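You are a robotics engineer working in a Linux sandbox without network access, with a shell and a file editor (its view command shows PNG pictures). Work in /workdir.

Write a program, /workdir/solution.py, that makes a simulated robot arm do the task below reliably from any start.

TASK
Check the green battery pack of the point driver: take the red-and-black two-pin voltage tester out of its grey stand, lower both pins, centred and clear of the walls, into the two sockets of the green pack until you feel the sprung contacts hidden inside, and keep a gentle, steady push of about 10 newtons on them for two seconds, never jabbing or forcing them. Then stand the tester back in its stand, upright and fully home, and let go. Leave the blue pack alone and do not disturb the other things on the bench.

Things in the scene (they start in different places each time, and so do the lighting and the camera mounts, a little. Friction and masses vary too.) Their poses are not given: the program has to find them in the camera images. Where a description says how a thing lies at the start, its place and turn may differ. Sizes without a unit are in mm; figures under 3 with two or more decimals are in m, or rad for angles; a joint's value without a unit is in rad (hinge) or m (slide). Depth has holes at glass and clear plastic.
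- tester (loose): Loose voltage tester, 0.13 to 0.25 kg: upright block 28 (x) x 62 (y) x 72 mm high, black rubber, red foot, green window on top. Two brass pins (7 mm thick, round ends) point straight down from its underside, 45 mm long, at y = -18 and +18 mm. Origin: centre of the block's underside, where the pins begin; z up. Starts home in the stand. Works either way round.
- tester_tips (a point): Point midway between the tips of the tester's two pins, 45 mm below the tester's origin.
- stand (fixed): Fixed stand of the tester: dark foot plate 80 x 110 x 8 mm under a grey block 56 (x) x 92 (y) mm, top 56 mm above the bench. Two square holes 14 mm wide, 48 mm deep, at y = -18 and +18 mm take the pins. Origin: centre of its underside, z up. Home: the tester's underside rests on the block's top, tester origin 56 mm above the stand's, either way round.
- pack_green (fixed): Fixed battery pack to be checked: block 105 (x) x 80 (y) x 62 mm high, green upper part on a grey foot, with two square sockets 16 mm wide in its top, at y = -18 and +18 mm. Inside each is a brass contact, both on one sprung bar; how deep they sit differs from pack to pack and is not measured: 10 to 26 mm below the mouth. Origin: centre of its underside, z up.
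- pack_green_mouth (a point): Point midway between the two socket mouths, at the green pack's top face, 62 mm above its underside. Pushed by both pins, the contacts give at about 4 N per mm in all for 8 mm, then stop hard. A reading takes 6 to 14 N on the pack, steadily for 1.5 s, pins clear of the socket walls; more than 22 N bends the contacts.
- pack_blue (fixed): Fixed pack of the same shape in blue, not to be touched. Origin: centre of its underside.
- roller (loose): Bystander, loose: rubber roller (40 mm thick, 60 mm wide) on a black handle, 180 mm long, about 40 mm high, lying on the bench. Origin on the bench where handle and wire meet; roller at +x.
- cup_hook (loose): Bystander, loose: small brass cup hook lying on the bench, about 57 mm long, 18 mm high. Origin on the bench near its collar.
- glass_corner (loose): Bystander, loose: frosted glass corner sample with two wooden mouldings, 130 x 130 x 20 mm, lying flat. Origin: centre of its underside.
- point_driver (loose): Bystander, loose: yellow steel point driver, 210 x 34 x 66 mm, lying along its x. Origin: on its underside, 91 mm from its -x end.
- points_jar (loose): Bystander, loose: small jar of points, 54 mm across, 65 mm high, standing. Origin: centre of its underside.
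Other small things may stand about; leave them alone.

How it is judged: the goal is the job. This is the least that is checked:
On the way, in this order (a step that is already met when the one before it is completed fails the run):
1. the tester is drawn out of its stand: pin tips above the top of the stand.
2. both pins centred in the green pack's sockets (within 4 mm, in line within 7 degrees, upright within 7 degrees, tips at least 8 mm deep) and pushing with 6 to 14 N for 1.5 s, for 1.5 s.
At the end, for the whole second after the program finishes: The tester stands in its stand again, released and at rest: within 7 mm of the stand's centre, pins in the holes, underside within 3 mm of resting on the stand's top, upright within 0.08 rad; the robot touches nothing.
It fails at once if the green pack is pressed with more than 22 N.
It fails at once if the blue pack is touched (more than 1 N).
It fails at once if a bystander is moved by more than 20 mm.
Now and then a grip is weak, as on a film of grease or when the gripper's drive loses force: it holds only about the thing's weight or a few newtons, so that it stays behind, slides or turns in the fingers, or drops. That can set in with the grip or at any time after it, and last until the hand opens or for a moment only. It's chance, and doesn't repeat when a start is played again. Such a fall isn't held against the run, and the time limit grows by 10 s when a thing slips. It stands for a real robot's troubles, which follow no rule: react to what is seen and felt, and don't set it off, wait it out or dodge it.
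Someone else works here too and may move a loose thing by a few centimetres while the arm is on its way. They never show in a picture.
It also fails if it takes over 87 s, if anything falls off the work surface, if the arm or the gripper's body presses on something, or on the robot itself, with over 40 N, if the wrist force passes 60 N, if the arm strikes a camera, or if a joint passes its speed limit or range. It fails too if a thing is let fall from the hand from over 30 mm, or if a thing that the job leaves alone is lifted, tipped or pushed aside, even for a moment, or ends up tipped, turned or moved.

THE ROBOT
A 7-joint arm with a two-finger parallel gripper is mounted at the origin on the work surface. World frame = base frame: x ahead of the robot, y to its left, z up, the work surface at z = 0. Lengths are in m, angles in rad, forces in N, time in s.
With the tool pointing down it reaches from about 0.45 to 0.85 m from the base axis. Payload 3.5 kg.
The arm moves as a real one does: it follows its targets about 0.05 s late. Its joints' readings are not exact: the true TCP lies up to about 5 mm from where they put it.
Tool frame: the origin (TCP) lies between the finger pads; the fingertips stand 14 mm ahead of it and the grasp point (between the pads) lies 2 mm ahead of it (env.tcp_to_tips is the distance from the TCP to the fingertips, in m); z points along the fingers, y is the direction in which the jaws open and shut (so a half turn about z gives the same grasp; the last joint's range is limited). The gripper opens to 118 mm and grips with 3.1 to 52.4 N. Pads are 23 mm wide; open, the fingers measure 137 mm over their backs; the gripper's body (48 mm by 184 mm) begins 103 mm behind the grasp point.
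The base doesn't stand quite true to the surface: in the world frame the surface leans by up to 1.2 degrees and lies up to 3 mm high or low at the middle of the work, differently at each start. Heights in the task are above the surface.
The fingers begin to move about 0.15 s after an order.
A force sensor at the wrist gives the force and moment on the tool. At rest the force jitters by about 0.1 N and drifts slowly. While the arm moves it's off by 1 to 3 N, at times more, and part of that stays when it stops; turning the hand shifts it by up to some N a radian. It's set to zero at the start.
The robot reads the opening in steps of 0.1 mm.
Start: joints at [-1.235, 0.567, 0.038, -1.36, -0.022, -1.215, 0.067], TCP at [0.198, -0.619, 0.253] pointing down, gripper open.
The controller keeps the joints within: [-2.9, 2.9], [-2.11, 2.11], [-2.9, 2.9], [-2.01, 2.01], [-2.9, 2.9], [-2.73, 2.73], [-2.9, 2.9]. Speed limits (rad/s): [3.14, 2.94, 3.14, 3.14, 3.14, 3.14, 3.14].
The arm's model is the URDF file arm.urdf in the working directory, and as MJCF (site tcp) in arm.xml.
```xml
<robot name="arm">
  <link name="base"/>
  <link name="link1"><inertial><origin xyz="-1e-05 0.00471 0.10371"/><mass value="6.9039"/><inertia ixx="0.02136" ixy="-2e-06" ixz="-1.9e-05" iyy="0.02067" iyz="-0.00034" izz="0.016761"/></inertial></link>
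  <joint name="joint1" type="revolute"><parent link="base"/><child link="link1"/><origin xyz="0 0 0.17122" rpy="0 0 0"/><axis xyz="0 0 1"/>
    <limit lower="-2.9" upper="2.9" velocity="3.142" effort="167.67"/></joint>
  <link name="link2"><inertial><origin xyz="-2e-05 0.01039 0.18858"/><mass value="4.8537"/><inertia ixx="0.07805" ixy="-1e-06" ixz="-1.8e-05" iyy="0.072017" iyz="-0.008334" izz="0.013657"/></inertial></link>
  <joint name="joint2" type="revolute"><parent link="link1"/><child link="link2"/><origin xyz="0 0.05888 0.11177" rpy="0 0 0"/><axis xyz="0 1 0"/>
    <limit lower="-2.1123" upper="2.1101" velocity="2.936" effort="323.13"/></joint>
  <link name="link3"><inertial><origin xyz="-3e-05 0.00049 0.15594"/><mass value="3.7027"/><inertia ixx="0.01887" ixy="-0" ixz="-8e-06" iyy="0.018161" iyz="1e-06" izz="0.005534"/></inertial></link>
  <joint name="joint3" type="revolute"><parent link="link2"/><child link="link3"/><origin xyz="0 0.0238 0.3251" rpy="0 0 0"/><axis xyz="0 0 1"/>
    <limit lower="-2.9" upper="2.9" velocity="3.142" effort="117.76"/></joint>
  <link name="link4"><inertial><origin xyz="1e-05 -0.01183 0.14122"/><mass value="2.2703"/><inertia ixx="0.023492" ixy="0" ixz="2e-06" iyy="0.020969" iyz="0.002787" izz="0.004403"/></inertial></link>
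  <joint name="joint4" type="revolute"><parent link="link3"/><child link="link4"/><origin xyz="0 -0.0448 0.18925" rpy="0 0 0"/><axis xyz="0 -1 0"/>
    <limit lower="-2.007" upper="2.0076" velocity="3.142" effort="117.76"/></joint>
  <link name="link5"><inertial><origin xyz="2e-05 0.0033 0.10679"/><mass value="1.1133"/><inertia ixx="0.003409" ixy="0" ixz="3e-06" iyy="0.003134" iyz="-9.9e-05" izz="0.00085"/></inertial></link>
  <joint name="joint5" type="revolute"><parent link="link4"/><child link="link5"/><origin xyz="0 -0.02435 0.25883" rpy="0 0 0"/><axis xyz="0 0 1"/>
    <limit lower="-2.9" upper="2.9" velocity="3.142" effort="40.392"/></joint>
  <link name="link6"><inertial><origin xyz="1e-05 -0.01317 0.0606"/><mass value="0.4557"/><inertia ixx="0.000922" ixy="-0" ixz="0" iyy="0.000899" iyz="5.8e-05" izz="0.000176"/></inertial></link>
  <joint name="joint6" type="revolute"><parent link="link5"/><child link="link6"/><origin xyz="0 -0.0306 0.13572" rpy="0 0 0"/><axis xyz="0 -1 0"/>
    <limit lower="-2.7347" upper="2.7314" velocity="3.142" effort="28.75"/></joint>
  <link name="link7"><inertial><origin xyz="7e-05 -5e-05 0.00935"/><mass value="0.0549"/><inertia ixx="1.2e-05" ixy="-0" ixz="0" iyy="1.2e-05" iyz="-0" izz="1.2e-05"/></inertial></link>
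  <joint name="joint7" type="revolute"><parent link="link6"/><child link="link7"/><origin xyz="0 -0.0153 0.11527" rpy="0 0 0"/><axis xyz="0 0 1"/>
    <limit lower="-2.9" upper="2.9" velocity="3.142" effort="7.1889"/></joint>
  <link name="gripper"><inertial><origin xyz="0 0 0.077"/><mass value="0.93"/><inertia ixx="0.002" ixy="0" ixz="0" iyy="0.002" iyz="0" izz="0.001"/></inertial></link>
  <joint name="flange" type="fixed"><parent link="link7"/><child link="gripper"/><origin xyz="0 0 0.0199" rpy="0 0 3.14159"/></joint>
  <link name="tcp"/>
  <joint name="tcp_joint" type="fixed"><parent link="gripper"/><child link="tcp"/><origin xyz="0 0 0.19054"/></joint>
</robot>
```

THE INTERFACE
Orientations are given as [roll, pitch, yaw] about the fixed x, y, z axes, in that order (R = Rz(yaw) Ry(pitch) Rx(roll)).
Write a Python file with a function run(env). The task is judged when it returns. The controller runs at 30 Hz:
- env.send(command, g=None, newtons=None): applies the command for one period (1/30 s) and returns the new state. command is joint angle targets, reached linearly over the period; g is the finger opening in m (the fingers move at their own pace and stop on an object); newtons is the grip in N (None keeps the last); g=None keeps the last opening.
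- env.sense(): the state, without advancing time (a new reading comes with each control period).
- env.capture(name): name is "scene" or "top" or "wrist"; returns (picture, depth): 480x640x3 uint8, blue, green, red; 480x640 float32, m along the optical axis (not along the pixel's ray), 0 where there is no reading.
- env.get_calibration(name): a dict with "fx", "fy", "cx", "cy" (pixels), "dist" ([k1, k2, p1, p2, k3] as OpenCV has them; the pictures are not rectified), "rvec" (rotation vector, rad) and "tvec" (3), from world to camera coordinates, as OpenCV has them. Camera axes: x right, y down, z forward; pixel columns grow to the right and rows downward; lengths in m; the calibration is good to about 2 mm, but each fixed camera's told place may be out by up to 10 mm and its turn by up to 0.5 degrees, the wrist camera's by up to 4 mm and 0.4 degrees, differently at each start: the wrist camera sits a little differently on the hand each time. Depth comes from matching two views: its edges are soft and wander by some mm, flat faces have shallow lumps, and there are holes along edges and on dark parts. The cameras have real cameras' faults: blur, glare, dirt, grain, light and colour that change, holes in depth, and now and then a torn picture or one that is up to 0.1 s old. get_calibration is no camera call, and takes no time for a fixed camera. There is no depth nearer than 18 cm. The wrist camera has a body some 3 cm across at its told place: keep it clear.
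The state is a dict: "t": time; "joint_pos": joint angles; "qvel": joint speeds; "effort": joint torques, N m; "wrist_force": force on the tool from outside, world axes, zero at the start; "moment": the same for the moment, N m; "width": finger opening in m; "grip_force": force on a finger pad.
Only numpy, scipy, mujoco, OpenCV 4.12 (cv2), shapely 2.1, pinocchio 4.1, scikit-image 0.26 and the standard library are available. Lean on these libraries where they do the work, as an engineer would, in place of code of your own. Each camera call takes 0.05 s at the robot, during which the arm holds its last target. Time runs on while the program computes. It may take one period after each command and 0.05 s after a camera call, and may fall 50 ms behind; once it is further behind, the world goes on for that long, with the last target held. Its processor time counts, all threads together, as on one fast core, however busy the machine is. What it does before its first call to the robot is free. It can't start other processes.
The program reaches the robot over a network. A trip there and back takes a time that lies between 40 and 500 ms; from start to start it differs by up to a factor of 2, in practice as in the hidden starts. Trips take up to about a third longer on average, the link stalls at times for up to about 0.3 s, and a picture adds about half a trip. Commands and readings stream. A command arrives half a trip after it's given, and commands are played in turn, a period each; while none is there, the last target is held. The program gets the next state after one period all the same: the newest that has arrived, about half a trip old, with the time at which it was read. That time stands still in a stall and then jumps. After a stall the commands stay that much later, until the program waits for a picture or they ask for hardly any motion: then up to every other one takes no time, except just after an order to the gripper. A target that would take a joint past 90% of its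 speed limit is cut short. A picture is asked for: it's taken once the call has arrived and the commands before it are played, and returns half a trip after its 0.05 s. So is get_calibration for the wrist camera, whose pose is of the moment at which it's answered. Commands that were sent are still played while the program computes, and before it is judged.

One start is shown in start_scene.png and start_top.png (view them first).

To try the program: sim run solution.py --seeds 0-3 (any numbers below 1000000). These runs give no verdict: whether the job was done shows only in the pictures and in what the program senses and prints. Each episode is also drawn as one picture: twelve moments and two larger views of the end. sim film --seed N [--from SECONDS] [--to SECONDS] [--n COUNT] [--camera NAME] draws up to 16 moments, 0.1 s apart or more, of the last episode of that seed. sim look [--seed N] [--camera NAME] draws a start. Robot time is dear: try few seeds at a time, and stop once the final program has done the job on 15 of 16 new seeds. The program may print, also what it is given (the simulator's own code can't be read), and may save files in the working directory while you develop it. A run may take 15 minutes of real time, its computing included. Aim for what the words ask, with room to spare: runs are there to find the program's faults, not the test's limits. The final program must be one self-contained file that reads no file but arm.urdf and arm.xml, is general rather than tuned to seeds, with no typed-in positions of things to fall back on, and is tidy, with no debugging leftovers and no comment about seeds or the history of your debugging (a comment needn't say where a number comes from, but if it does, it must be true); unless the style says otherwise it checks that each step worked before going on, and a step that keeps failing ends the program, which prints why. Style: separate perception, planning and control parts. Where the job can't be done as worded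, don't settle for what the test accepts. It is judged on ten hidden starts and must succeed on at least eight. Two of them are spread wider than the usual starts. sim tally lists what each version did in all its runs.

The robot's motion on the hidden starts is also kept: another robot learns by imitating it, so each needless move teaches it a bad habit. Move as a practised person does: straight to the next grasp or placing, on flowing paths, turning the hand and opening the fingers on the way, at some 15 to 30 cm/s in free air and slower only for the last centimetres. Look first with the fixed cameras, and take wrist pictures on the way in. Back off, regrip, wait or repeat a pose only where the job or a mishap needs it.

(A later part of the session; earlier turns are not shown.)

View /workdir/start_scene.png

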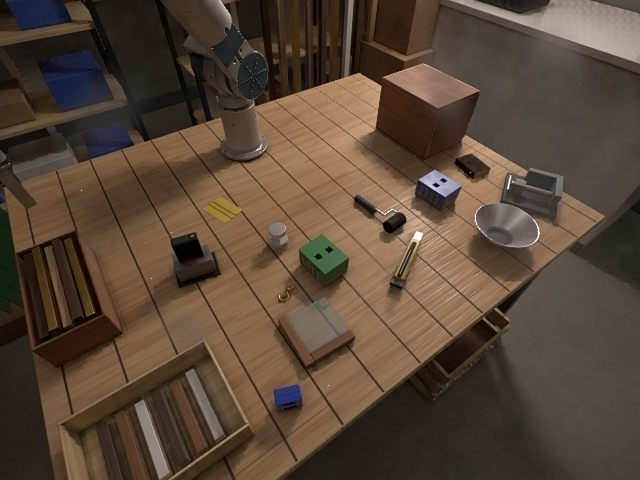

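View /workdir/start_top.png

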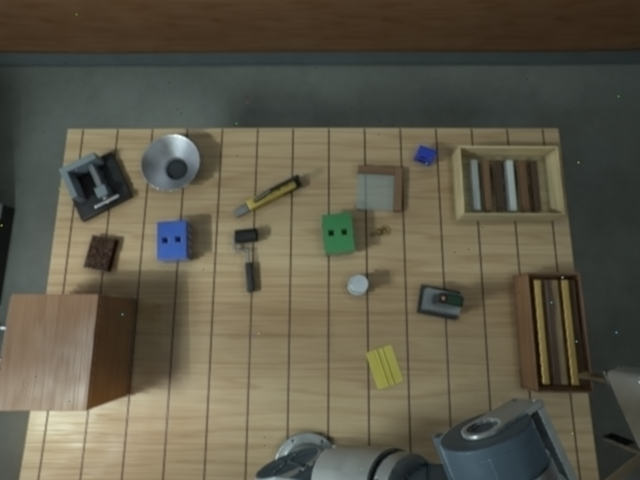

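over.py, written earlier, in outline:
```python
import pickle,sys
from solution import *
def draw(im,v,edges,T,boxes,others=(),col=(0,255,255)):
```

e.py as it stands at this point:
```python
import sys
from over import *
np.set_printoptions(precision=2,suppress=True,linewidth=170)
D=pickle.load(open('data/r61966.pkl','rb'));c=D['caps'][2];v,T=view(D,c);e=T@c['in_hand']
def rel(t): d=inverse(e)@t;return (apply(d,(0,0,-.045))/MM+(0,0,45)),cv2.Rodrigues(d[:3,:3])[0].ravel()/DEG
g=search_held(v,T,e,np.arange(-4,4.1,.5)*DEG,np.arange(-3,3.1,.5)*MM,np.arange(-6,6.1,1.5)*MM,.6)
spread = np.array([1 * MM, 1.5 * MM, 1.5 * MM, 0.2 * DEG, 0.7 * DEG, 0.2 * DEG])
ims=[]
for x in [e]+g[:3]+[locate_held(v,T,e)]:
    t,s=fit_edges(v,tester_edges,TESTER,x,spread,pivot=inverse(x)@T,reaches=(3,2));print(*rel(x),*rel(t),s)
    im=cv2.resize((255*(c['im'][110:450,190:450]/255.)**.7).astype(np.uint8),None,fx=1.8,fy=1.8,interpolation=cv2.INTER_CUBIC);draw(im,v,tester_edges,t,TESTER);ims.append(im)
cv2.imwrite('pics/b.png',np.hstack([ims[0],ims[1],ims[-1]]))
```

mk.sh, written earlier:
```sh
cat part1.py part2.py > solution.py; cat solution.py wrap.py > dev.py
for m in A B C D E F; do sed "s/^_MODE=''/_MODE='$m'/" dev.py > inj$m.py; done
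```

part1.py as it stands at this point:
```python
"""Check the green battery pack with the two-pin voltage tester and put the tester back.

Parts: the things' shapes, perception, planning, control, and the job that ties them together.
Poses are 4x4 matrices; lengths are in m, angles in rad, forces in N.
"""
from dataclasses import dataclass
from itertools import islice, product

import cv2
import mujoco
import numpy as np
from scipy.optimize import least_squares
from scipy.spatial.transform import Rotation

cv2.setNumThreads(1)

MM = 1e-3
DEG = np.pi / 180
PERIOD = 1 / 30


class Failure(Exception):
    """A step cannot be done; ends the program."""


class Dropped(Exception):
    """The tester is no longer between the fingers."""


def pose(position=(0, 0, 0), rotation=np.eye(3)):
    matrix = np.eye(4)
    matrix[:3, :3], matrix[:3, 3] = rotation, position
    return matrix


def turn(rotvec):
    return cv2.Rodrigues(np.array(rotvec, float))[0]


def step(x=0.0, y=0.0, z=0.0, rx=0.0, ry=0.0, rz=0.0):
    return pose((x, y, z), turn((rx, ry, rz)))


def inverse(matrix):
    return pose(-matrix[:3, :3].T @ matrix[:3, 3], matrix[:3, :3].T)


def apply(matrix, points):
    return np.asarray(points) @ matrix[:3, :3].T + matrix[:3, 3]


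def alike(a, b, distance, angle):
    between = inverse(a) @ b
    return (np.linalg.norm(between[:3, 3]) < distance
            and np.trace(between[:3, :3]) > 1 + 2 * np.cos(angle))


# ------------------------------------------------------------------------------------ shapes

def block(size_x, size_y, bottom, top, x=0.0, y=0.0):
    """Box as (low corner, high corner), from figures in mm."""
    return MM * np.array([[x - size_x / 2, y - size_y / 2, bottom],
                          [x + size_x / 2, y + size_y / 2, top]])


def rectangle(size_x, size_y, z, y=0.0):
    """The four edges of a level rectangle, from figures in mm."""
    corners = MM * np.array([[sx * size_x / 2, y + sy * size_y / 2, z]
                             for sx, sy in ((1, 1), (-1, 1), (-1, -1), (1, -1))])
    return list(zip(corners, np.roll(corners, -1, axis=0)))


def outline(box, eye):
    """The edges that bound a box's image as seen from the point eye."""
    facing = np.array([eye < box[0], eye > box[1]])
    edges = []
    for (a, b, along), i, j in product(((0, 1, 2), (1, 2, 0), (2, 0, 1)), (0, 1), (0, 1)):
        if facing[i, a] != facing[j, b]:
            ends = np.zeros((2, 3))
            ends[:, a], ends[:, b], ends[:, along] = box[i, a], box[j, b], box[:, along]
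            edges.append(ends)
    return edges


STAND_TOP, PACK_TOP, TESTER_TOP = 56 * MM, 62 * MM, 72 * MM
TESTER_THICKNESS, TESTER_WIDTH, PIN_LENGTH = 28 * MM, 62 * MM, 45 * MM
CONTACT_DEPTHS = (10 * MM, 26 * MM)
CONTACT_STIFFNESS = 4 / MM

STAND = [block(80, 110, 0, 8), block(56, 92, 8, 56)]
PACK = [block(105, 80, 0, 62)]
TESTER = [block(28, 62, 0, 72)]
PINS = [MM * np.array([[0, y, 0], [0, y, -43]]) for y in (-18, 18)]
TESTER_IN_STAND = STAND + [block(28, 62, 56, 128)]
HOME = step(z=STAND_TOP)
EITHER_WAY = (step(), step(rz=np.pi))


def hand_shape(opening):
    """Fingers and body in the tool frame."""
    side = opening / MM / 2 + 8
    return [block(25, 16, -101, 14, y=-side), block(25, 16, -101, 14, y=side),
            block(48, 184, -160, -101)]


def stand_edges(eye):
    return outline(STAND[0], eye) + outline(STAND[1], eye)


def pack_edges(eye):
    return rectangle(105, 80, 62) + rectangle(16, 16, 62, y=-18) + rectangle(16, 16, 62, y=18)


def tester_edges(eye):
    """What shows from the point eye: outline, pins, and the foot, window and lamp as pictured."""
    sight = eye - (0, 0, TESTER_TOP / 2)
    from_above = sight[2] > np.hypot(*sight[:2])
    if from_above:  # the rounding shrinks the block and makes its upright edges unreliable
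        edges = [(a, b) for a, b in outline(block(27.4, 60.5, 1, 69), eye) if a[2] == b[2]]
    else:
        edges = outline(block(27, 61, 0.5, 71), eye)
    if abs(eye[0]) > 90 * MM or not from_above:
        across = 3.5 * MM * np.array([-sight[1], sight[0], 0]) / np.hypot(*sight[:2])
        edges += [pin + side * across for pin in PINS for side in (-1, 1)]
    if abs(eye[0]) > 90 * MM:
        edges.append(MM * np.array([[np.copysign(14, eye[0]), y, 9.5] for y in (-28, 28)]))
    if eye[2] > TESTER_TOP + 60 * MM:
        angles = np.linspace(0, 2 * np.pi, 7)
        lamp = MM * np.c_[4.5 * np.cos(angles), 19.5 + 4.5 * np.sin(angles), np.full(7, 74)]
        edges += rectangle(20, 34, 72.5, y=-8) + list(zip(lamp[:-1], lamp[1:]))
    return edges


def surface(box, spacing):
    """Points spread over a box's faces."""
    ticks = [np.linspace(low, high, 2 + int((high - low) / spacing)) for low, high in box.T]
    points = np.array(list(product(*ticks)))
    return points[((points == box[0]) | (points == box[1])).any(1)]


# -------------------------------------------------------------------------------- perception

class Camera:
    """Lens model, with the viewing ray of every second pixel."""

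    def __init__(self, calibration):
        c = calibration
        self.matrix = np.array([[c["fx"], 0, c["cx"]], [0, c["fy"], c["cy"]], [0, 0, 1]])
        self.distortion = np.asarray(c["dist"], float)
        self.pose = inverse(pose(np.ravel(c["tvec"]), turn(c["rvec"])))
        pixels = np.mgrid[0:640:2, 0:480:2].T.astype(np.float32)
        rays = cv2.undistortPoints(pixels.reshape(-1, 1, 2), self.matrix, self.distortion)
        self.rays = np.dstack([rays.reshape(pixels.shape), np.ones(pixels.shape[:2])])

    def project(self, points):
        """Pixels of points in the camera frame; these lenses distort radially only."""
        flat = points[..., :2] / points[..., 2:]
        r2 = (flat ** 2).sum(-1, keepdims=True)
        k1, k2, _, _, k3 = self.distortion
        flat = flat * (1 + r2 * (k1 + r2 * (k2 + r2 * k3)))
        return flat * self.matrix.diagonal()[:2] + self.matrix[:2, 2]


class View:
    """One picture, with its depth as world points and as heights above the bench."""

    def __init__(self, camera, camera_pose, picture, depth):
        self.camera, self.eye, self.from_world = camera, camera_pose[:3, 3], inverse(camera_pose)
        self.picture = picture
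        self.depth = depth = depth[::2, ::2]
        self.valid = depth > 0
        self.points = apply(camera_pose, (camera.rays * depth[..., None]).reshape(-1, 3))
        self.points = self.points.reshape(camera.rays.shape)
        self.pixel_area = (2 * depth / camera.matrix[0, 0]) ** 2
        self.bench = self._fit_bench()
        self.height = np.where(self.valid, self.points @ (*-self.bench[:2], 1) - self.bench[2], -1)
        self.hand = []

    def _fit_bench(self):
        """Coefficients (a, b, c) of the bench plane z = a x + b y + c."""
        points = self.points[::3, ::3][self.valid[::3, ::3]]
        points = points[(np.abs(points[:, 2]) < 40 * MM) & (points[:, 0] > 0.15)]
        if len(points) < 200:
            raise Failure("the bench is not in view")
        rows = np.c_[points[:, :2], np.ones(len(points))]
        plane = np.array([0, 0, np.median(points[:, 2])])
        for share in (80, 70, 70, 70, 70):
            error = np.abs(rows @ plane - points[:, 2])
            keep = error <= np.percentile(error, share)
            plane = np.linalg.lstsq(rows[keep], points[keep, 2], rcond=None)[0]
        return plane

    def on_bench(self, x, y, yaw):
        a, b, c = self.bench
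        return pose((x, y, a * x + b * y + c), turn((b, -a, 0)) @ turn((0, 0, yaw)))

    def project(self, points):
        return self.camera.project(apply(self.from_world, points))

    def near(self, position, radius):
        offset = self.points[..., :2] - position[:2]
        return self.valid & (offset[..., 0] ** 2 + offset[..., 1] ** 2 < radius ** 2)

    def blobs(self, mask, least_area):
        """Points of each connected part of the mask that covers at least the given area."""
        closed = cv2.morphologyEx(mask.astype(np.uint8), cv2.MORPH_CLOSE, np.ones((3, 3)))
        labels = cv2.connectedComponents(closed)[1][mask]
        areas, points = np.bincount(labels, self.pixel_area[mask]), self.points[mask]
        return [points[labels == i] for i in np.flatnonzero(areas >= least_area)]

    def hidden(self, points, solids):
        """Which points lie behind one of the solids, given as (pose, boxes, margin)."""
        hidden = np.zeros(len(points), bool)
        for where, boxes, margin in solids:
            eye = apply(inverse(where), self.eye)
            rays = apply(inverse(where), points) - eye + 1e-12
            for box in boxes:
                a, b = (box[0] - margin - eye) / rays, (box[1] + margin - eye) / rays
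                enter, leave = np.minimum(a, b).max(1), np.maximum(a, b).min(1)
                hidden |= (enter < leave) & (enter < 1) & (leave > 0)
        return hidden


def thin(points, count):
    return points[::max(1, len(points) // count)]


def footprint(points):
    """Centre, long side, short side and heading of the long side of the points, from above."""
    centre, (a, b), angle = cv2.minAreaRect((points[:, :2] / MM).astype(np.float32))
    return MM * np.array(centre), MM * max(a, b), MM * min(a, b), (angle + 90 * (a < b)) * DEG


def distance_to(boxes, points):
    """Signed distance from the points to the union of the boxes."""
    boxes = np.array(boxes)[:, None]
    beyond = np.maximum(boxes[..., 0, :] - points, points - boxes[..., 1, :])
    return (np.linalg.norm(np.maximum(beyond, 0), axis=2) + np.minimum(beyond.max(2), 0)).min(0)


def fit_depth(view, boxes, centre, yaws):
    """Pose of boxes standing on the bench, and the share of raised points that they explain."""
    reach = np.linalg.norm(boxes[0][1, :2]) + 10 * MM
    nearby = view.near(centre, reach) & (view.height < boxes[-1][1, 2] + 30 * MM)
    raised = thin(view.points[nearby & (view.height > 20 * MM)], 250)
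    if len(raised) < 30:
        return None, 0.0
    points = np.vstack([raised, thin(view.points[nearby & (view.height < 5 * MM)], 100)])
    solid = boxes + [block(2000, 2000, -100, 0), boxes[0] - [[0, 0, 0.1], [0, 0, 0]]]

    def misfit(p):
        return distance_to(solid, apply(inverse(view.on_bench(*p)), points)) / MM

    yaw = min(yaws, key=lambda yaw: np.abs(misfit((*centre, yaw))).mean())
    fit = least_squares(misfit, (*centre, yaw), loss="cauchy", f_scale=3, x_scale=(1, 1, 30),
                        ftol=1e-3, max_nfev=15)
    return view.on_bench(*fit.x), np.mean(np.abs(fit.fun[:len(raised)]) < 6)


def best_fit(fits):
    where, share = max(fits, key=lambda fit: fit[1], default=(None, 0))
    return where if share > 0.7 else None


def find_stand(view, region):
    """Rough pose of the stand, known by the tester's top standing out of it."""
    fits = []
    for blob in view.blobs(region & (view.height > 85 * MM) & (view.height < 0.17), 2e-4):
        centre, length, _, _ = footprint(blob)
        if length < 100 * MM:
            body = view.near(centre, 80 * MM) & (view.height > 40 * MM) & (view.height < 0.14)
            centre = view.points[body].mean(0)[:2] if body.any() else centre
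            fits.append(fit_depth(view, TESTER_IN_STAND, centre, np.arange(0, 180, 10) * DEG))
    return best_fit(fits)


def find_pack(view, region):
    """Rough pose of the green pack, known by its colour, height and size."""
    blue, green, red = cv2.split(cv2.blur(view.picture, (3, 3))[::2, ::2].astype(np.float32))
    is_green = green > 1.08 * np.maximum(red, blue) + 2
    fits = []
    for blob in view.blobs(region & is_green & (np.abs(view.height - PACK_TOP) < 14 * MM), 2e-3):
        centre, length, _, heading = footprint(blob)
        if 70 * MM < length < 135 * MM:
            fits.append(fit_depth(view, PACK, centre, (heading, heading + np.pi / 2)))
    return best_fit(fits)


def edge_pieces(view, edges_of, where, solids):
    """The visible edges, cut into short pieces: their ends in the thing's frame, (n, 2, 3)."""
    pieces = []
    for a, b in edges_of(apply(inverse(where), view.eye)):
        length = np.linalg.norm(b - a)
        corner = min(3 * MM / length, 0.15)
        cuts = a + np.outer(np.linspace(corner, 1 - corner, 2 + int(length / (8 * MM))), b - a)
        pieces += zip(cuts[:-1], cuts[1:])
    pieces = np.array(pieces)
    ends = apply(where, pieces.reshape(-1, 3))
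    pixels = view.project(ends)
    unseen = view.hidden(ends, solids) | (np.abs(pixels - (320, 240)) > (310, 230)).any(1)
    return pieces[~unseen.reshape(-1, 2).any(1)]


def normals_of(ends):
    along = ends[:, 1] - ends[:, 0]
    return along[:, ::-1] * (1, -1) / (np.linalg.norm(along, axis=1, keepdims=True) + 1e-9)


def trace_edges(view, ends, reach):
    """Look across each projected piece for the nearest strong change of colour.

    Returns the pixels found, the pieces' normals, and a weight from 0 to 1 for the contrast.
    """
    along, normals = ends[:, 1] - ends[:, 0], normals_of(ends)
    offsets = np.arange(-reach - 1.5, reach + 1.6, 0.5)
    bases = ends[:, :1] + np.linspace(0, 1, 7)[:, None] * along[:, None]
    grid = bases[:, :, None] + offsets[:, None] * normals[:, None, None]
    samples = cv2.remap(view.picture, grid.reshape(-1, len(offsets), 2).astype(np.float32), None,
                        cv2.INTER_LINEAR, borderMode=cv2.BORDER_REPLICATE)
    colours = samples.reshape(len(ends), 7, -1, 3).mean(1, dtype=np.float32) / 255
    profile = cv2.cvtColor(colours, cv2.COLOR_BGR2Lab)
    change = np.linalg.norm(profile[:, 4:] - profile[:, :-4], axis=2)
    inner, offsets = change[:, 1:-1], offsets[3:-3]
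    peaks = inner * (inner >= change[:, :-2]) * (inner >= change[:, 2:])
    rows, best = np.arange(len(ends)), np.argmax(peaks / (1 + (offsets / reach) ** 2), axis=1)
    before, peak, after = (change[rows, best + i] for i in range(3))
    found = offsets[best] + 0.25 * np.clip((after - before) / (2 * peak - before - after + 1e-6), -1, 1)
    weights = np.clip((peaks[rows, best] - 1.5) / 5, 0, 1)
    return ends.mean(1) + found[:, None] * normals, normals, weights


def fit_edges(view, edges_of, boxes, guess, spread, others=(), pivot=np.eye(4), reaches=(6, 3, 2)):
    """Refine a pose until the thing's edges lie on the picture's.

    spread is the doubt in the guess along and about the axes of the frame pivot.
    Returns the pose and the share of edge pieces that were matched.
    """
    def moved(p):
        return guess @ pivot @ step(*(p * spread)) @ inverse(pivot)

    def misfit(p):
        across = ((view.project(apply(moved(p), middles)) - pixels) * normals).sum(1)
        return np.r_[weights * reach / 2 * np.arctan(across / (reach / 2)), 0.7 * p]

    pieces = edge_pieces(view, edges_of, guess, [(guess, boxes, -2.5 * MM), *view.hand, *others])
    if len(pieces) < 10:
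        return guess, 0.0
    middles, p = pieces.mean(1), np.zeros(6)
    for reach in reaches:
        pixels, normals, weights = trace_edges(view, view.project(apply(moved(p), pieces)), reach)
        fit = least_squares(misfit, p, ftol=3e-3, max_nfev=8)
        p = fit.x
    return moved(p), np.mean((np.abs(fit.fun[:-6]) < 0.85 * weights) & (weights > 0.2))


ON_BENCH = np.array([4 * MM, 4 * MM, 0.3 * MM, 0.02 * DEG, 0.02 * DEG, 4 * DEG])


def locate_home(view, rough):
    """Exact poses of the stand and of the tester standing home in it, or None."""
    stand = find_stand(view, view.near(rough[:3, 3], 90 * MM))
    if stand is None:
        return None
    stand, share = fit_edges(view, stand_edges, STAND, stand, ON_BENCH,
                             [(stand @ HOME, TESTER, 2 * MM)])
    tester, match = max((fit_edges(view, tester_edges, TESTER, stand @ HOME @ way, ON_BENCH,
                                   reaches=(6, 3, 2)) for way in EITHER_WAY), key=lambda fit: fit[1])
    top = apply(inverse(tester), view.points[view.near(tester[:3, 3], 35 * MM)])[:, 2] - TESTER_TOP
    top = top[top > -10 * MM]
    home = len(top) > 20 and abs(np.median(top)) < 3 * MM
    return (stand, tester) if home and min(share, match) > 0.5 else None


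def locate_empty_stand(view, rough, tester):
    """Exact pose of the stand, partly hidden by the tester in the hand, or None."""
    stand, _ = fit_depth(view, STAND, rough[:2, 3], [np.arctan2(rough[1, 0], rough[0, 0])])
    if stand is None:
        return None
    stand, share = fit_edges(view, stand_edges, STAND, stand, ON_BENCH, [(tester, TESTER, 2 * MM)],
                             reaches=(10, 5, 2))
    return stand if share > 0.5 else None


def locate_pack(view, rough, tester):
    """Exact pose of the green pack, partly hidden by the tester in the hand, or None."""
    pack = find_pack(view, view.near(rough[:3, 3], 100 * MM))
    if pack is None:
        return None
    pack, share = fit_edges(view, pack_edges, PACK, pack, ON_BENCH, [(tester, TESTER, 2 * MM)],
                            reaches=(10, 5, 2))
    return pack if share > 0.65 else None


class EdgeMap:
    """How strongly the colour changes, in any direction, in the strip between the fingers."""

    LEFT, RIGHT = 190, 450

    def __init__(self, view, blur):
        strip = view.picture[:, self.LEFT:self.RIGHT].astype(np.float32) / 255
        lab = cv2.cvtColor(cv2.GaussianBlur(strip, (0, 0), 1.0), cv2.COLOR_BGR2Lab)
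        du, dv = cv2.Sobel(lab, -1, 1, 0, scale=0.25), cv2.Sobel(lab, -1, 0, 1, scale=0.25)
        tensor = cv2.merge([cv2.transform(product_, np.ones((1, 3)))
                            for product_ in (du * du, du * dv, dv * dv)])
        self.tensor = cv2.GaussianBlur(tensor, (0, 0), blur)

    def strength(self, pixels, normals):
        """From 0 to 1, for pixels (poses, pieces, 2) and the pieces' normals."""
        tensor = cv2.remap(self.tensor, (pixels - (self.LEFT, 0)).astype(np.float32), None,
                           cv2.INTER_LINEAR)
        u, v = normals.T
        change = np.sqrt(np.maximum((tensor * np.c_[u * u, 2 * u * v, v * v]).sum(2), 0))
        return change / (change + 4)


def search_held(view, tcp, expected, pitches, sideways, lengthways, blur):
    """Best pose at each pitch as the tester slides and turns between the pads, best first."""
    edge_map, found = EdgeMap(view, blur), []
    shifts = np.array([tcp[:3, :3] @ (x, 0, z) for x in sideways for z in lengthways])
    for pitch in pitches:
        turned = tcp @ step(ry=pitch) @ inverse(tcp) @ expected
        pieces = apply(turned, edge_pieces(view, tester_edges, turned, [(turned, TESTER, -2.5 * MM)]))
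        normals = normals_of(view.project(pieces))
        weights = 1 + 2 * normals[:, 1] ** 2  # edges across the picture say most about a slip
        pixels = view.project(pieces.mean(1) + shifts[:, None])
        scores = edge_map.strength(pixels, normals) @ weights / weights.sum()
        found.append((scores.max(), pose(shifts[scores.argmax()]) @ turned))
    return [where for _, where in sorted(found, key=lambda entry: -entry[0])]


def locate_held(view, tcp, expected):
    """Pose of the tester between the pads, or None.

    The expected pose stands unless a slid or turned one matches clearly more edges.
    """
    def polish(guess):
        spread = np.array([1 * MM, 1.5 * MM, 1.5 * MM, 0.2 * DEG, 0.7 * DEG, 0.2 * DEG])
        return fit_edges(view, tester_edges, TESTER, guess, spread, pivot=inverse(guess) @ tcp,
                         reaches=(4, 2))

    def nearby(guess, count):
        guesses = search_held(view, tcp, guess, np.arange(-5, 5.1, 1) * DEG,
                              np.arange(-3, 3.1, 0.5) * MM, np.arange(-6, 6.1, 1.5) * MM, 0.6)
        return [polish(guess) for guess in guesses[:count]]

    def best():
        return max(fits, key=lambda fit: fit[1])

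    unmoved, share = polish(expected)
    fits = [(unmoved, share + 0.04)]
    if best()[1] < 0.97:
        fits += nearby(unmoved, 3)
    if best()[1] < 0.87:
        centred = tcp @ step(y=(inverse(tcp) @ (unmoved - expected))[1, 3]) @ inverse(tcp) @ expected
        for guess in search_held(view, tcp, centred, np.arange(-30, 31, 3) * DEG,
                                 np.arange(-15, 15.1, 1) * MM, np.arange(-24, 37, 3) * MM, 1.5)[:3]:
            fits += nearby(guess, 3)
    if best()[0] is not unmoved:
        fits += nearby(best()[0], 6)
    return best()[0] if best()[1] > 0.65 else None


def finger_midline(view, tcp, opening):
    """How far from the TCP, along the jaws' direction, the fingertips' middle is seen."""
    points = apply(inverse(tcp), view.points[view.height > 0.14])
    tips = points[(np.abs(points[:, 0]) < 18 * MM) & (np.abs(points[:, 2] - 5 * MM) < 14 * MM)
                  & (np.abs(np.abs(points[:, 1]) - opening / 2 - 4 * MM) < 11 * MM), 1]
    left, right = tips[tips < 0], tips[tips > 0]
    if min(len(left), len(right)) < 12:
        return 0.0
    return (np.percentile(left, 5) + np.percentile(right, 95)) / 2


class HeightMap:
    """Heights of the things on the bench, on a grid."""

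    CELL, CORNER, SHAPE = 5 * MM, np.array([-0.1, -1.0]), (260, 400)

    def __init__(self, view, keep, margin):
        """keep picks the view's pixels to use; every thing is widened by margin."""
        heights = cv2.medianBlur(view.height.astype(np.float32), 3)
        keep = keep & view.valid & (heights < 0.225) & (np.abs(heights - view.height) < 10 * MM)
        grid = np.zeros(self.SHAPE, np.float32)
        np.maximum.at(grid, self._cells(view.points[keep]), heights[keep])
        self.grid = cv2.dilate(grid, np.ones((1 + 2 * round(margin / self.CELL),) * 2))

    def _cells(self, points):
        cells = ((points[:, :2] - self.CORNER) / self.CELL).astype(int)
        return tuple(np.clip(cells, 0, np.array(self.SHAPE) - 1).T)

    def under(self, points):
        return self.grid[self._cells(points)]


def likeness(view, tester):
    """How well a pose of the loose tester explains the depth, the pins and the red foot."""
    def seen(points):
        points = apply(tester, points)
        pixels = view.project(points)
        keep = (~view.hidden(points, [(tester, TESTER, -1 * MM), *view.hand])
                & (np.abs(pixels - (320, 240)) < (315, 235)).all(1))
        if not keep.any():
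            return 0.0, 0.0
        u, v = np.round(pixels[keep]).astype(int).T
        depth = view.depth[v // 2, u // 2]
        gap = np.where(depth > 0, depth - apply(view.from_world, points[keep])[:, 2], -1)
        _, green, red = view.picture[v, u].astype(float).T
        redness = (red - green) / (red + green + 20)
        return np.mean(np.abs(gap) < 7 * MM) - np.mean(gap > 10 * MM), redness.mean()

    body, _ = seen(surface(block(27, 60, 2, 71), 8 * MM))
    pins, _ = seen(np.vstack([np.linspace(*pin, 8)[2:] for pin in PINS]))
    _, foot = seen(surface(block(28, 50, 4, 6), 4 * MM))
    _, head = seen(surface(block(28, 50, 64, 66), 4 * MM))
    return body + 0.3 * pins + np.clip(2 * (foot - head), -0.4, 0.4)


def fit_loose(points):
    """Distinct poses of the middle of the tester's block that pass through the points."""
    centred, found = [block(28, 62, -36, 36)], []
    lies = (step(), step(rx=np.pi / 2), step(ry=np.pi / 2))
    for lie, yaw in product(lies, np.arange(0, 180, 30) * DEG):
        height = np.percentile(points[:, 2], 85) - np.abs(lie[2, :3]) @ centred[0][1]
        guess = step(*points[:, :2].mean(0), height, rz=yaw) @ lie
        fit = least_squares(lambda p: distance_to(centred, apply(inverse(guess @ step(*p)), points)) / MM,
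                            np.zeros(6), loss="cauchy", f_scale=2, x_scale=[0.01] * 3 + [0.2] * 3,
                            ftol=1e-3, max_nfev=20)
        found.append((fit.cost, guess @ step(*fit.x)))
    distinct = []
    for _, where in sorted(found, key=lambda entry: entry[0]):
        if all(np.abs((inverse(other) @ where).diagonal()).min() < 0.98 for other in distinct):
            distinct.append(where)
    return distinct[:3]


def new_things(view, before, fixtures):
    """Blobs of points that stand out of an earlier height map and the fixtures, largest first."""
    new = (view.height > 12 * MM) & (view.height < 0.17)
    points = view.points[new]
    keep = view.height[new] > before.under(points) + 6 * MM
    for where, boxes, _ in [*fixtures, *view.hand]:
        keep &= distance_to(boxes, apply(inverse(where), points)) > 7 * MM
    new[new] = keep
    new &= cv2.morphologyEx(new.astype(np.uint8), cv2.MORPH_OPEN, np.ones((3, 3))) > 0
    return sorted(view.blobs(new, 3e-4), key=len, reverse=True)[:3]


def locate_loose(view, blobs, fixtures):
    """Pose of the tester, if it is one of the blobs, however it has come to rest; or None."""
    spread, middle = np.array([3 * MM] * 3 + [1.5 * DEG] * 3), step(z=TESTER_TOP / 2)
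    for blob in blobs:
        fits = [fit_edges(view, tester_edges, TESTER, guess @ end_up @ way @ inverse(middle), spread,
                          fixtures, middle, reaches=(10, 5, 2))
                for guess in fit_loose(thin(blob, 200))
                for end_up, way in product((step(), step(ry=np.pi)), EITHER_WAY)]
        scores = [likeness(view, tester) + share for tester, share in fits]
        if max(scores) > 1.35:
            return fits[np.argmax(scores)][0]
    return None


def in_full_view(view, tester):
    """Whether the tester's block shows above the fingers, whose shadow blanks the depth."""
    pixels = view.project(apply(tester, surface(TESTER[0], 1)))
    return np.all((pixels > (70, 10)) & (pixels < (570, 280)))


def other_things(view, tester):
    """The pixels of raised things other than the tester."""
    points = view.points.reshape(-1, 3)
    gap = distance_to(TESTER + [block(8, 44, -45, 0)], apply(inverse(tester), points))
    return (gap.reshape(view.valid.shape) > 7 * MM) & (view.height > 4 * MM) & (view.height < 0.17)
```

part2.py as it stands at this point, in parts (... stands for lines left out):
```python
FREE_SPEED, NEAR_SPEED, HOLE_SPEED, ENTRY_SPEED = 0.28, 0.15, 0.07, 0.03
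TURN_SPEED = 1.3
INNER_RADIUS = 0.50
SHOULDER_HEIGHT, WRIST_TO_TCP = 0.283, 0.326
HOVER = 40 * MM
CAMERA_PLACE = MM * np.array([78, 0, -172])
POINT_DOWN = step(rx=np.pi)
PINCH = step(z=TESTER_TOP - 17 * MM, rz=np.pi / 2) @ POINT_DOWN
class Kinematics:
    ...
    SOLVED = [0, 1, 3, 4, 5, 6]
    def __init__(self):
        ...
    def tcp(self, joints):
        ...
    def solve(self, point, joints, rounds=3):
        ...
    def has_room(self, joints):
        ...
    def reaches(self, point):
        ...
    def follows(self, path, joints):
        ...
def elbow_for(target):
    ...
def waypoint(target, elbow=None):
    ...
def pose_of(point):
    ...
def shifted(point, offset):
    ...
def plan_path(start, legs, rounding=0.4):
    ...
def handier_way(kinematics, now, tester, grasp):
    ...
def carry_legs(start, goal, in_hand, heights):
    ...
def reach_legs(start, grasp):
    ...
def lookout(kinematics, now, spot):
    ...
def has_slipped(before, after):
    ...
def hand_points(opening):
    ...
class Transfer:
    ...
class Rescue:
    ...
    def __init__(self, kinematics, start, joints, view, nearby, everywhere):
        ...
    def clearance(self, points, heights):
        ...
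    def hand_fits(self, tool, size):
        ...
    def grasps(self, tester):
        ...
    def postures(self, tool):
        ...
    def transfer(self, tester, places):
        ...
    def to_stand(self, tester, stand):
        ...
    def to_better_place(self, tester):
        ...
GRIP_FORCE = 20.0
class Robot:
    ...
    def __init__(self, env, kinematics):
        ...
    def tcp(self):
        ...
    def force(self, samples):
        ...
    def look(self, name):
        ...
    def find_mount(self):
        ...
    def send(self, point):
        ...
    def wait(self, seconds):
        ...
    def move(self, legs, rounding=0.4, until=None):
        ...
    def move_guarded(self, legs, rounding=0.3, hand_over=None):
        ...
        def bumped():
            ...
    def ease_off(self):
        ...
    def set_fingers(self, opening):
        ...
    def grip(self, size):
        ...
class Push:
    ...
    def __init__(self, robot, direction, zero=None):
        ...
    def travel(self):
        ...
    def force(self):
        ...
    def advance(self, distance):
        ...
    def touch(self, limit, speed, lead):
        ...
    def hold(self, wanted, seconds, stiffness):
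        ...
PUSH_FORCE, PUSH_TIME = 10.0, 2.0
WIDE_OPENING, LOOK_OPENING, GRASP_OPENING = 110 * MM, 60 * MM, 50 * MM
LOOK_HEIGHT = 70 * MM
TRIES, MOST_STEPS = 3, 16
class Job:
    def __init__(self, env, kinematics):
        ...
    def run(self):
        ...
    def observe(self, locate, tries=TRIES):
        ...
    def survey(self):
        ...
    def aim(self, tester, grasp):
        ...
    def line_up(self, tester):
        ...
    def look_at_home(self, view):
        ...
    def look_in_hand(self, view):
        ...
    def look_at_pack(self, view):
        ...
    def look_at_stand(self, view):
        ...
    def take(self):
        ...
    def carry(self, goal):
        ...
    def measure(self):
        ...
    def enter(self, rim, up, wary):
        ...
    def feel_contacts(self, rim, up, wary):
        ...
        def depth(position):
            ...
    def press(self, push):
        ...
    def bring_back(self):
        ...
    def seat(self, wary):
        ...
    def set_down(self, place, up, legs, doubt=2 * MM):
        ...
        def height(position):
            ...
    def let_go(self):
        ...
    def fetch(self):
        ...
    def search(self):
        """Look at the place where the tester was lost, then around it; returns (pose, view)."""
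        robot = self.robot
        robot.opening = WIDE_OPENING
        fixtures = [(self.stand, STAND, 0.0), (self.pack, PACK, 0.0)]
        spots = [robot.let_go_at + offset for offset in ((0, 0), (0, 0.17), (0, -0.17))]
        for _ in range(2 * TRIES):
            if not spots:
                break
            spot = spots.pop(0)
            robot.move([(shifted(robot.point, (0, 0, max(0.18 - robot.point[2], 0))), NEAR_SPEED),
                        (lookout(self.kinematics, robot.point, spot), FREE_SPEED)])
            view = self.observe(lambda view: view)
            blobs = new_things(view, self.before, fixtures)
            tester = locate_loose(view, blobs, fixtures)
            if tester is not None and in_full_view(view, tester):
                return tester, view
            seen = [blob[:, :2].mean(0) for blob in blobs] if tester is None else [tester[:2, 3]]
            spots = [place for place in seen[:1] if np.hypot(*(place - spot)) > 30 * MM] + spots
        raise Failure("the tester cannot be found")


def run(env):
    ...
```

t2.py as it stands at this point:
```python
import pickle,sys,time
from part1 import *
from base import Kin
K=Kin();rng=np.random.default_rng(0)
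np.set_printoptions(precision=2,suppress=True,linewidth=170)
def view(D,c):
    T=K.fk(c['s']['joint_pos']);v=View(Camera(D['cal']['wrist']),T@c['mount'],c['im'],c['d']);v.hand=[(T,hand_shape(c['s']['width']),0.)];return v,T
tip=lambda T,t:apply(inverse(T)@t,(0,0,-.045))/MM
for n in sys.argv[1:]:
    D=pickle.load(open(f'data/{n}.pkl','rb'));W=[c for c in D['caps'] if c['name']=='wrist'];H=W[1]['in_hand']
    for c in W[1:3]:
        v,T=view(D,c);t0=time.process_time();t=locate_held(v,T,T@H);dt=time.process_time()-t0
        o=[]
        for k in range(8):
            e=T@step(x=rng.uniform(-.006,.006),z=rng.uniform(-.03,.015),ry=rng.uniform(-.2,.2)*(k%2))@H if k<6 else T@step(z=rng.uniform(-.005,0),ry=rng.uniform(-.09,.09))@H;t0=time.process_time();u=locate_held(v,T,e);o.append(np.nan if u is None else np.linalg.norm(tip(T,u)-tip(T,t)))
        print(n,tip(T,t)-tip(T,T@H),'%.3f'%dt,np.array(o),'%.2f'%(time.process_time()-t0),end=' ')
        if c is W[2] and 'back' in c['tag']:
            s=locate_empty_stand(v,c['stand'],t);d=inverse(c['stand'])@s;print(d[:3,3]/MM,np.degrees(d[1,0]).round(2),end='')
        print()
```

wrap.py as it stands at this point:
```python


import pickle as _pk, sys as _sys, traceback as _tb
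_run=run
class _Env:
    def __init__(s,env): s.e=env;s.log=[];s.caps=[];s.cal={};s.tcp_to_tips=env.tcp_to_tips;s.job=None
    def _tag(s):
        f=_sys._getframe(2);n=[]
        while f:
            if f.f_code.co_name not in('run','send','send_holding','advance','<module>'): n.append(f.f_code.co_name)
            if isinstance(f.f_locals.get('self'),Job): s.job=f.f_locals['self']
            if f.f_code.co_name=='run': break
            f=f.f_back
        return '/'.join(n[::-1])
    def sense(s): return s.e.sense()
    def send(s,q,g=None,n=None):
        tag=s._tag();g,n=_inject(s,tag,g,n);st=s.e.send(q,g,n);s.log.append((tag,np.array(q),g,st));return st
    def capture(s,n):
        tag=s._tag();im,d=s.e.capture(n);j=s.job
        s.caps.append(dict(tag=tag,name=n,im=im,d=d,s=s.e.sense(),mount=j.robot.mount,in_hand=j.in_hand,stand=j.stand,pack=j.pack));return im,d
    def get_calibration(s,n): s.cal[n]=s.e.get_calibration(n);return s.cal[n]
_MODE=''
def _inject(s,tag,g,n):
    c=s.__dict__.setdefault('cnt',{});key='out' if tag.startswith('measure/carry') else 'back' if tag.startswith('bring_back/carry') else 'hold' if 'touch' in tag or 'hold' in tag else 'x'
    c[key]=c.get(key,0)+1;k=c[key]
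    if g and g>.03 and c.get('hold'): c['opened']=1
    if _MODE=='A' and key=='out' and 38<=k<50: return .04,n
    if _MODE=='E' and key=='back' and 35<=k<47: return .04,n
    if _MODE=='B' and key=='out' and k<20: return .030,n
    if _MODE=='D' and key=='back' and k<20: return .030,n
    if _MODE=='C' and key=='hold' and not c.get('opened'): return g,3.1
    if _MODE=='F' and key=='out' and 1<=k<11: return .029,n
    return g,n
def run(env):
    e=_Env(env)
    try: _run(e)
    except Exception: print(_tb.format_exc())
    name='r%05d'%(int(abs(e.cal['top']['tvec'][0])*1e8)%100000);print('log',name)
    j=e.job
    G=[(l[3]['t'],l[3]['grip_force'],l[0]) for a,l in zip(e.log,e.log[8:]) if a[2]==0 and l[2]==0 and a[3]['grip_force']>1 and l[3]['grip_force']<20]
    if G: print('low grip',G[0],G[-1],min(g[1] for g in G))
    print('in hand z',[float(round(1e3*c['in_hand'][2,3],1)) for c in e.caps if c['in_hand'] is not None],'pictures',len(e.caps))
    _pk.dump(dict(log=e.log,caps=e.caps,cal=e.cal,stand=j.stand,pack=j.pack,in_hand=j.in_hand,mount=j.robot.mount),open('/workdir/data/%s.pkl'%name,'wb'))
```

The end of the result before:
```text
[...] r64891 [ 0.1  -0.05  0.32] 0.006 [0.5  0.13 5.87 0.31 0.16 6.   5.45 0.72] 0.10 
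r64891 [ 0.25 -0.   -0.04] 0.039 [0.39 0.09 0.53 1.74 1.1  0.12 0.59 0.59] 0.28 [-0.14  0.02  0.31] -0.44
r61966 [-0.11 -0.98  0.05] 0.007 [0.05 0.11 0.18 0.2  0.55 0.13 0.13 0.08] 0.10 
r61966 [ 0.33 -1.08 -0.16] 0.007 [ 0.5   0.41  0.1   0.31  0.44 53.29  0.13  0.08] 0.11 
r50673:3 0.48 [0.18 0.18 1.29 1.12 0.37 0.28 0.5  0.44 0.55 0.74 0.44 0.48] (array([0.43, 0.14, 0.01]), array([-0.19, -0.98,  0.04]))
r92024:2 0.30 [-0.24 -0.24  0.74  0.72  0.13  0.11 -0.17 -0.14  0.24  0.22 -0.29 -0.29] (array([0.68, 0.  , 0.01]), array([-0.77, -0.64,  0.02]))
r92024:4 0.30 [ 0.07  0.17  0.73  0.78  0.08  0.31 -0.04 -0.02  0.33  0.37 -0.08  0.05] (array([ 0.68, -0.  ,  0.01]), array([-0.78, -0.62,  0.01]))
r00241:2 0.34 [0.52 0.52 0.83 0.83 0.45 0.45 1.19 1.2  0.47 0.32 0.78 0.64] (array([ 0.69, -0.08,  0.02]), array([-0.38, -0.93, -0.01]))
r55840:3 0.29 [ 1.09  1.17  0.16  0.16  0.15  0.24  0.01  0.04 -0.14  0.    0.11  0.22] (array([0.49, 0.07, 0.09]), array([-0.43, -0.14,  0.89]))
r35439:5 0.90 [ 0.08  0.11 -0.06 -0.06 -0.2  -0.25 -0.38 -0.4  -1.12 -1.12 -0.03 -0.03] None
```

```bash
cd /workdir; cat > ed.py <<'E'
class F:
    def __init__(s,p): s.p=p;s.s=open(p).read()
    def rep(s,a,b):
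        assert a in s.s,a
        s.s=s.s.replace(a,b);s.save()
    def between(s,a,b,new):
        i=s.s.index(a);j=s.s.index(b,i) if b else len(s.s);s.s=s.s[:i]+new+s.s[j:];s.save()
    def save(s): open(s.p,'w').write(s.s)
E
python - <<'E'
from ed import F
f=F('part1.py')
f.rep('''        return fit_edges(view, tester_edges, TESTER, guess, spread, pivot=inverse(guess) @ tcp,
                         reaches=(4, 2))
''','''        tester, share = fit_edges(view, tester_edges, TESTER, guess, spread,
                                  pivot=inverse(guess) @ tcp, reaches=(4, 2))
        return tester, share - 0.2 * missing_red(view, tester)
''')
f.rep('''def locate_held(''','''def missing_red(view, tester):
    """From 0 to 1: how far the lamp and the foot's corners fail to look red at this pose."""
    spots = apply(tester, RED_SPOTS)
    spots = spots[~view.hidden(spots, [(tester, TESTER, -2.5 * MM), *view.hand])]
    if len(spots) == 0:
        return 0.0
    return 1 - np.mean(np.clip(view.redness(view.project(spots)) / 0.12, 0, 1))


def locate_held(''')
f.rep('''    def near(self''','''    def redness(self, pixels):
        samples = cv2.remap(self.picture, pixels[None].astype(np.float32), None, cv2.INTER_LINEAR)
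        _, green, red = samples[0].astype(float).T
        return (red - green) / (red + green + 20)

    def near(self''')
f.rep('''        _, green, red = view.picture[v, u].astype(float).T
        redness = (red - green) / (red + green + 20)
        return np.mean(np.abs(gap) < 7 * MM) - np.mean(gap > 10 * MM), redness.mean()''','''        return np.mean(np.abs(gap) < 7 * MM) - np.mean(gap > 10 * MM), view.redness(pixels[keep]).mean()''')
f.rep("TESTER_IN_STAND =","RED_SPOTS = MM * np.array([(0, 19.5, 74), *product((-11.8, 11.8), (-29.3, 29.3), [5])])\nTESTER_IN_STAND =")
f=F('part2.py')
f.rep("            tester = locate_loose(view, blobs, fixtures)\n","            home = locate_home(view, self.stand)\n            if home is not None:\n                return home[1], view\n            tester = locate_loose(view, blobs, fixtures)\n")
f.rep("            blobs = new_things(view, self.before, fixtures)\n            home =","            home =")
f.rep("            tester = locate_loose(","            blobs = new_things(view, self.before, fixtures)\n            tester = locate_loose(")
E
sh mk.sh; cat > e.py <<'E'
import glob
from over import *
np.set_printoptions(precision=2,suppress=True,linewidth=170)
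for n in 'r92610 r75443 r00622 r64891 r61966 r55840 r35439'.split():
    D=pickle.load(open(f'data/{n}.pkl','rb'))
    for c in D['caps']:
        if c['name']!='wrist' or 'fetch' in c['tag']: continue
        v,T=view(D,c)
        if c['s']['width']<.035:
            t=locate_held(v,T,T@c['in_hand']);sp=apply(t,RED_SPOTS);k=~v.hidden(sp,[(t,TESTER,-2.5*MM),*v.hand]);print(n,'held',v.redness(v.project(sp[k])),round(fit_edges(v,tester_edges,TESTER,t,ON_BENCH/50,reaches=(2,))[1],2),end=' ')
            if 'measure' in c['tag']: p=locate_pack(v,c['pack'],t);print('pack',round(fit_edges(v,pack_edges,PACK,p,ON_BENCH/50,[(t,TESTER,.002)],reaches=(2,))[1],2))
            else: p=locate_empty_stand(v,c['stand'],t);print('stand',round(fit_edges(v,stand_edges,STAND,p,ON_BENCH/50,[(t,TESTER,.002)],reaches=(2,))[1],2))
        else:
            s,t=locate_home(v,c['stand']);print(n,'home',round(fit_edges(v,stand_edges,STAND,s,ON_BENCH/50,[(t,TESTER,.002)],reaches=(2,))[1],2),round(fit_edges(v,tester_edges,TESTER,t,ON_BENCH/50,reaches=(2,))[1],2),(inverse(s)@t)[:3,3]/MM)
E
export OMP_NUM_THREADS=1; python e.py;  python t2.py r92610 r75443 r00622 r64891 r61966
```

```text
r92610 home 0.8 1.0 [ 0.02  0.23 55.84]
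r92610 held [0.17 0.2  0.25] 0.93 pack 1.0
r92610 held [0.04 0.28 0.3 ] 0.98 stand 0.89
r92610 home 0.76 1.0 [-1.69  0.56 55.83]
r75443 home 0.77 1.0 [-0.23 -0.69 55.87]
r75443 held [0.26 0.26 0.2 ] 0.95 pack 1.0
r75443 held [0.24 0.3  0.26] 0.9 stand 0.85
r75443 home 0.83 0.98 [-0.36 -0.89 55.88]
r00622 home 0.95 1.0 [-0.03  0.3  56.04]
r00622 held [0.2  0.11 0.15] 0.87 pack 1.0
r00622 held [0.23 0.21 0.19] 0.85 stand 0.97
r00622 home 0.92 1.0 [ 0.58  2.76 56.06]
r64891 home 0.93 1.0 [ 0.16  0.12 55.93]
r64891 held [0.24 0.35 0.32] 0.93 pack 0.94
r64891 held [0.24 0.33 0.39] 0.85 stand 0.93
r64891 home 0.93 0.96 [ 0.04 -1.58 55.95]
r61966 home 0.93 1.0 [-0.07 -0.29 56.02]
r61966 held [0.22 0.28 0.14] 0.93 pack 0.95
r61966 held [0.23 0.22 0.03] 0.95 pack 0.98
r61966 held [0.23 0.23 0.23] 0.93 stand 0.93
r61966 home 0.92 1.0 [-1.35 -0.95 56.04]
r55840 home 0.93 1.0 [-0.12 -0.16 55.96]
r55840 held [0.27 0.17 0.2 ] 1.0 pack 1.0
r35439 home 0.87 1.0 [ 0.03 -0.1  55.99]
r35439 home 0.82 0.98 [-0.24  0.18 55.97]
r35439 held [0.15 0.14 0.05] 0.95 pack 1.0
r35439 held [0.17 0.25 0.17] 0.9 stand 0.92
r35439 home 0.8 1.0 [ 0.49 -1.36 56.  ]
r92610 [-1.32 -0.1   2.11] 0.129 [0.93 0.75 0.64 0.9  0.79 0.89 1.39 0.81] 0.10 
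r92610 [-1.46 -0.04  0.9 ] 0.041 [1.74 1.77 0.26 1.84 1.82 1.79 1.77 1.8 ] 0.11 [-0.05 -0.1  -0.17] -0.13
r75443 [-0.35 -0.58  0.74] 0.120 [0.25 0.02 0.12 0.01 0.1  0.03 0.26 0.06] 0.10 
r75443 [-0.12 -0.54  0.32] 0.093 [0.64 0.43 0.11 0.08 0.07 0.03 0.1  0.03] 0.09 [0.35 0.25 0.41] -0.24
r00622 [ 0.6  -0.15 -1.88] 0.052 [0.4  0.66 0.33 0.17 0.46 0.23 0.37 0.59] 0.01 
r00622 [ 0.49 -0.13 -1.91] 0.038 [0.46 0.16 0.39 0.2  0.83 0.72 0.66 0.26] 0.04 [-0.57  0.42  1.33] -0.04
r64891 [ 0.1  -0.05  0.32] 0.006 [0.03 0.13 2.24 0.31 0.16 0.18 0.05 0.72] 0.10 
r64891 [ 0.25 -0.   -0.04] 0.040 [0.39 0.09 0.53 1.74 1.1  0.12 0.59 0.59] 0.31 [-0.14  0.02  0.31] -0.44
r61966 [-0.11 -0.98  0.05] 0.006 [0.05 0.11 0.18 0.2  0.55 0.13 0.13 0.08] 0.09 
r61966 [ 0.33 -1.08 -0.16] 0.040 [0.25 0.41 0.08 0.15 0.18  nan 0.13 0.08] 0.09
```

```bash
cd /workdir; python - <<'E'
from ed import F
f=F('wrap.py')
f.rep("'hold' if 'touch' in tag or 'hold' in tag","'hold' if 'hold' in tag")
f.rep("if _MODE=='C' and key=='hold' and not c.get('opened'): return g,3.1","if _MODE=='C' and key=='hold' and k>25 and not c.get('opened'): return .0288,n")
f.rep("key=='out' and k<20","key=='out' and k<14")
f.rep("key=='out' and 1<=k<11","key=='out' and 1<=k<7")
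E
sh mk.sh; (sim run injA.py --seeds 5-6; sim run injE.py --seeds 10-11; sim run injB.py --seeds 7;  sim run injC.py --seeds 8; sim run injD.py --seeds 9; sim run injF.py --seeds 12) | grep -v '^[0-9] run'
```

```text
seed 5: ran (52.98 s, 2.09 s of it while the program computed)
  peaks (forces smoothed over 0.04 s; joint_speed as a share of its limit): {'wrist_N': 9.06, 'joint_speed': 0.89}
  printed:
    the tester slipped out of the fingers
    picking the tester up
    the tester slipped out of the fingers
    picking the tester up
    contacts felt 19 mm down
    pushed for 2 s with 9.0 to 10.2 N
    done: the reading is taken and the tester is home
    log r92024
    low grip (6.575, 19.922520518302917, 'measure/carry/move') (49.8667, 19.94038850069046, 'bring_back/seat/set_down/ease_off/move') 0.0
    in hand z [54.7, 33.8, 41.4, 41.4, 41.4, 41.4, 54.8, 54.2, 53.9] pictures 11
seed 6: ran (10.97 s, 0.37 s of it while the program computed)
  peaks (forces smoothed over 0.04 s; joint_speed as a share of its limit): {'wrist_N': 3.12, 'joint_speed': 0.22}
  printed:
    the tester slipped out of the fingers
    stopped: the tester lies where the hand cannot get at it
    log r00241
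    low grip (6.1833, 19.933604300022125, 'measure/carry/move') (7.2167, 19.937626719474792, 'measure/carry/move') 19.90023136138916
    in hand z [54.7] pictures 3
seed 5 drawn, picture: /workdir/pics/film_29_5.png
seed 6 drawn, picture: /workdir/pics/film_29_6.png
seed 10: ran (17.93 s, 0.61 s of it while the program computed)
  peaks (forces smoothed over 0.04 s; joint_speed as a share of its limit): {'wrist_N': 7.89, 'joint_speed': 0.41}
  printed:
    contacts felt 14 mm down
    pushed for 2 s with 9.2 to 10.1 N
    the tester slipped out of the fingers
    done: the reading is taken and the tester is home
    log r19608
    low grip (6.6167, 19.812336737522855, 'measure/carry/move') (14.4417, 19.868882596492767, 'bring_back/carry/move') 19.731874744527005
    in hand z [54.7, 54.9, 54.9] pictures 5
seed 11: ran (26.22 s, 2.0 s of it while the program computed)
  peaks (forces smoothed over 0.04 s; joint_speed as a share of its limit): {'wrist_N': 8.4, 'joint_speed': 0.3}
  printed:
    contacts felt 20 mm down
    pushed for 2 s with 9.1 to 9.7 N
    the tester slipped out of the fingers
    stopped: the tester cannot be found
    log r89511
    low grip (4.9083, 19.878437519073486, 'measure/carry/move') (14.3583, 19.920278191566467, 'bring_back/carry/move') 19.832502901554108
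    in hand z [54.9, 56.5, 56.5, 56.5, 56.5, 56.5] pictures 8
seed 10 drawn, picture: /workdir/pics/film_31_10.png
seed 11 drawn, picture: /workdir/pics/film_31_11.png
seed 7: ran (27.5 s, 0.41 s of it while the program computed)
  peaks (forces smoothed over 0.04 s; joint_speed as a share of its limit): {'wrist_N': 8.95, 'joint_speed': 0.26}
  printed:
    the tester slipped out of the fingers
    contacts felt 15 mm down
    pushed for 2 s with 9.1 to 10.4 N
    done: the reading is taken and the tester is home
    log r35439
    low grip (10.6833, 19.933269023895264, 'measure/carry/move') (24.3167, 19.9387925863266, 'bring_back/seat/set_down/ease_off/move') 19.91755038499832
    in hand z [54.8, 54.8, 54.7, 54.3] pictures 6
seed 7 drawn, picture: /workdir/pics/film_32_7.png
seed 8: ran (26.19 s, 0.07 s of it while the program computed)
  peaks (forces smoothed over 0.04 s; joint_speed as a share of its limit): {'wrist_N': 9.58, 'joint_speed': 0.23}
  printed:
    contacts felt 18 mm down
    the tester slides in the fingers; gripping anew
    pushed for 2 s with 9.3 to 10.0 N
    done: the reading is taken and the tester is home
    log r61966
    low grip (4.525, 19.9567249417305, 'measure/carry/move') (23.1833, 19.941828846931458, 'bring_back/seat/set_down/ease_off/move') 19.93339866399765
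    in hand z [54.7, 55.0, 52.4] pictures 5
seed 8 drawn, picture: /workdir/pics/film_33_8.png
seed 9: ran (29.82 s, 0.97 s of it while the program computed)
  peaks (forces smoothed over 0.04 s; joint_speed as a share of its limit): {'wrist_N': 12.24, 'joint_speed': 0.6}
  printed:
    contacts felt 22 mm down
    pushed for 2 s with 9.0 to 10.8 N
    the tester slipped out of the fingers
    picking the tester up to turn it round
    stopped: the tester lies out of reach
    log r55840
    low grip (6.6417, 19.981249272823334, 'measure/carry/move') (26.9417, 19.96713638305664, 'fetch/set_down/ease_off/move') 19.93659943342209
    in hand z [54.7, 54.1] pictures 4
seed 9 drawn, picture: /workdir/pics/film_34_9.png
seed 12: ran (22.45 s, 0.16 s of it while the program computed)
  peaks (forces smoothed over 0.04 s; joint_speed as a share of its limit): {'wrist_N': 9.29, 'joint_speed': 0.23}
  printed:
    contacts felt 12 mm down
    pushed for 2 s with 9.2 to 10.8 N
    done: the reading is taken and the tester is home
    log r19626
    low grip (6.8417, 19.76818489842117, 'measure/carry/move') (19.3083, 19.90757167339325, 'bring_back/seat/set_down/ease_off/move') 0.0
    in hand z [54.6, 57.6, 58.1] pictures 5
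seed 12 drawn, picture: /workdir/pics/film_35_12.png
```

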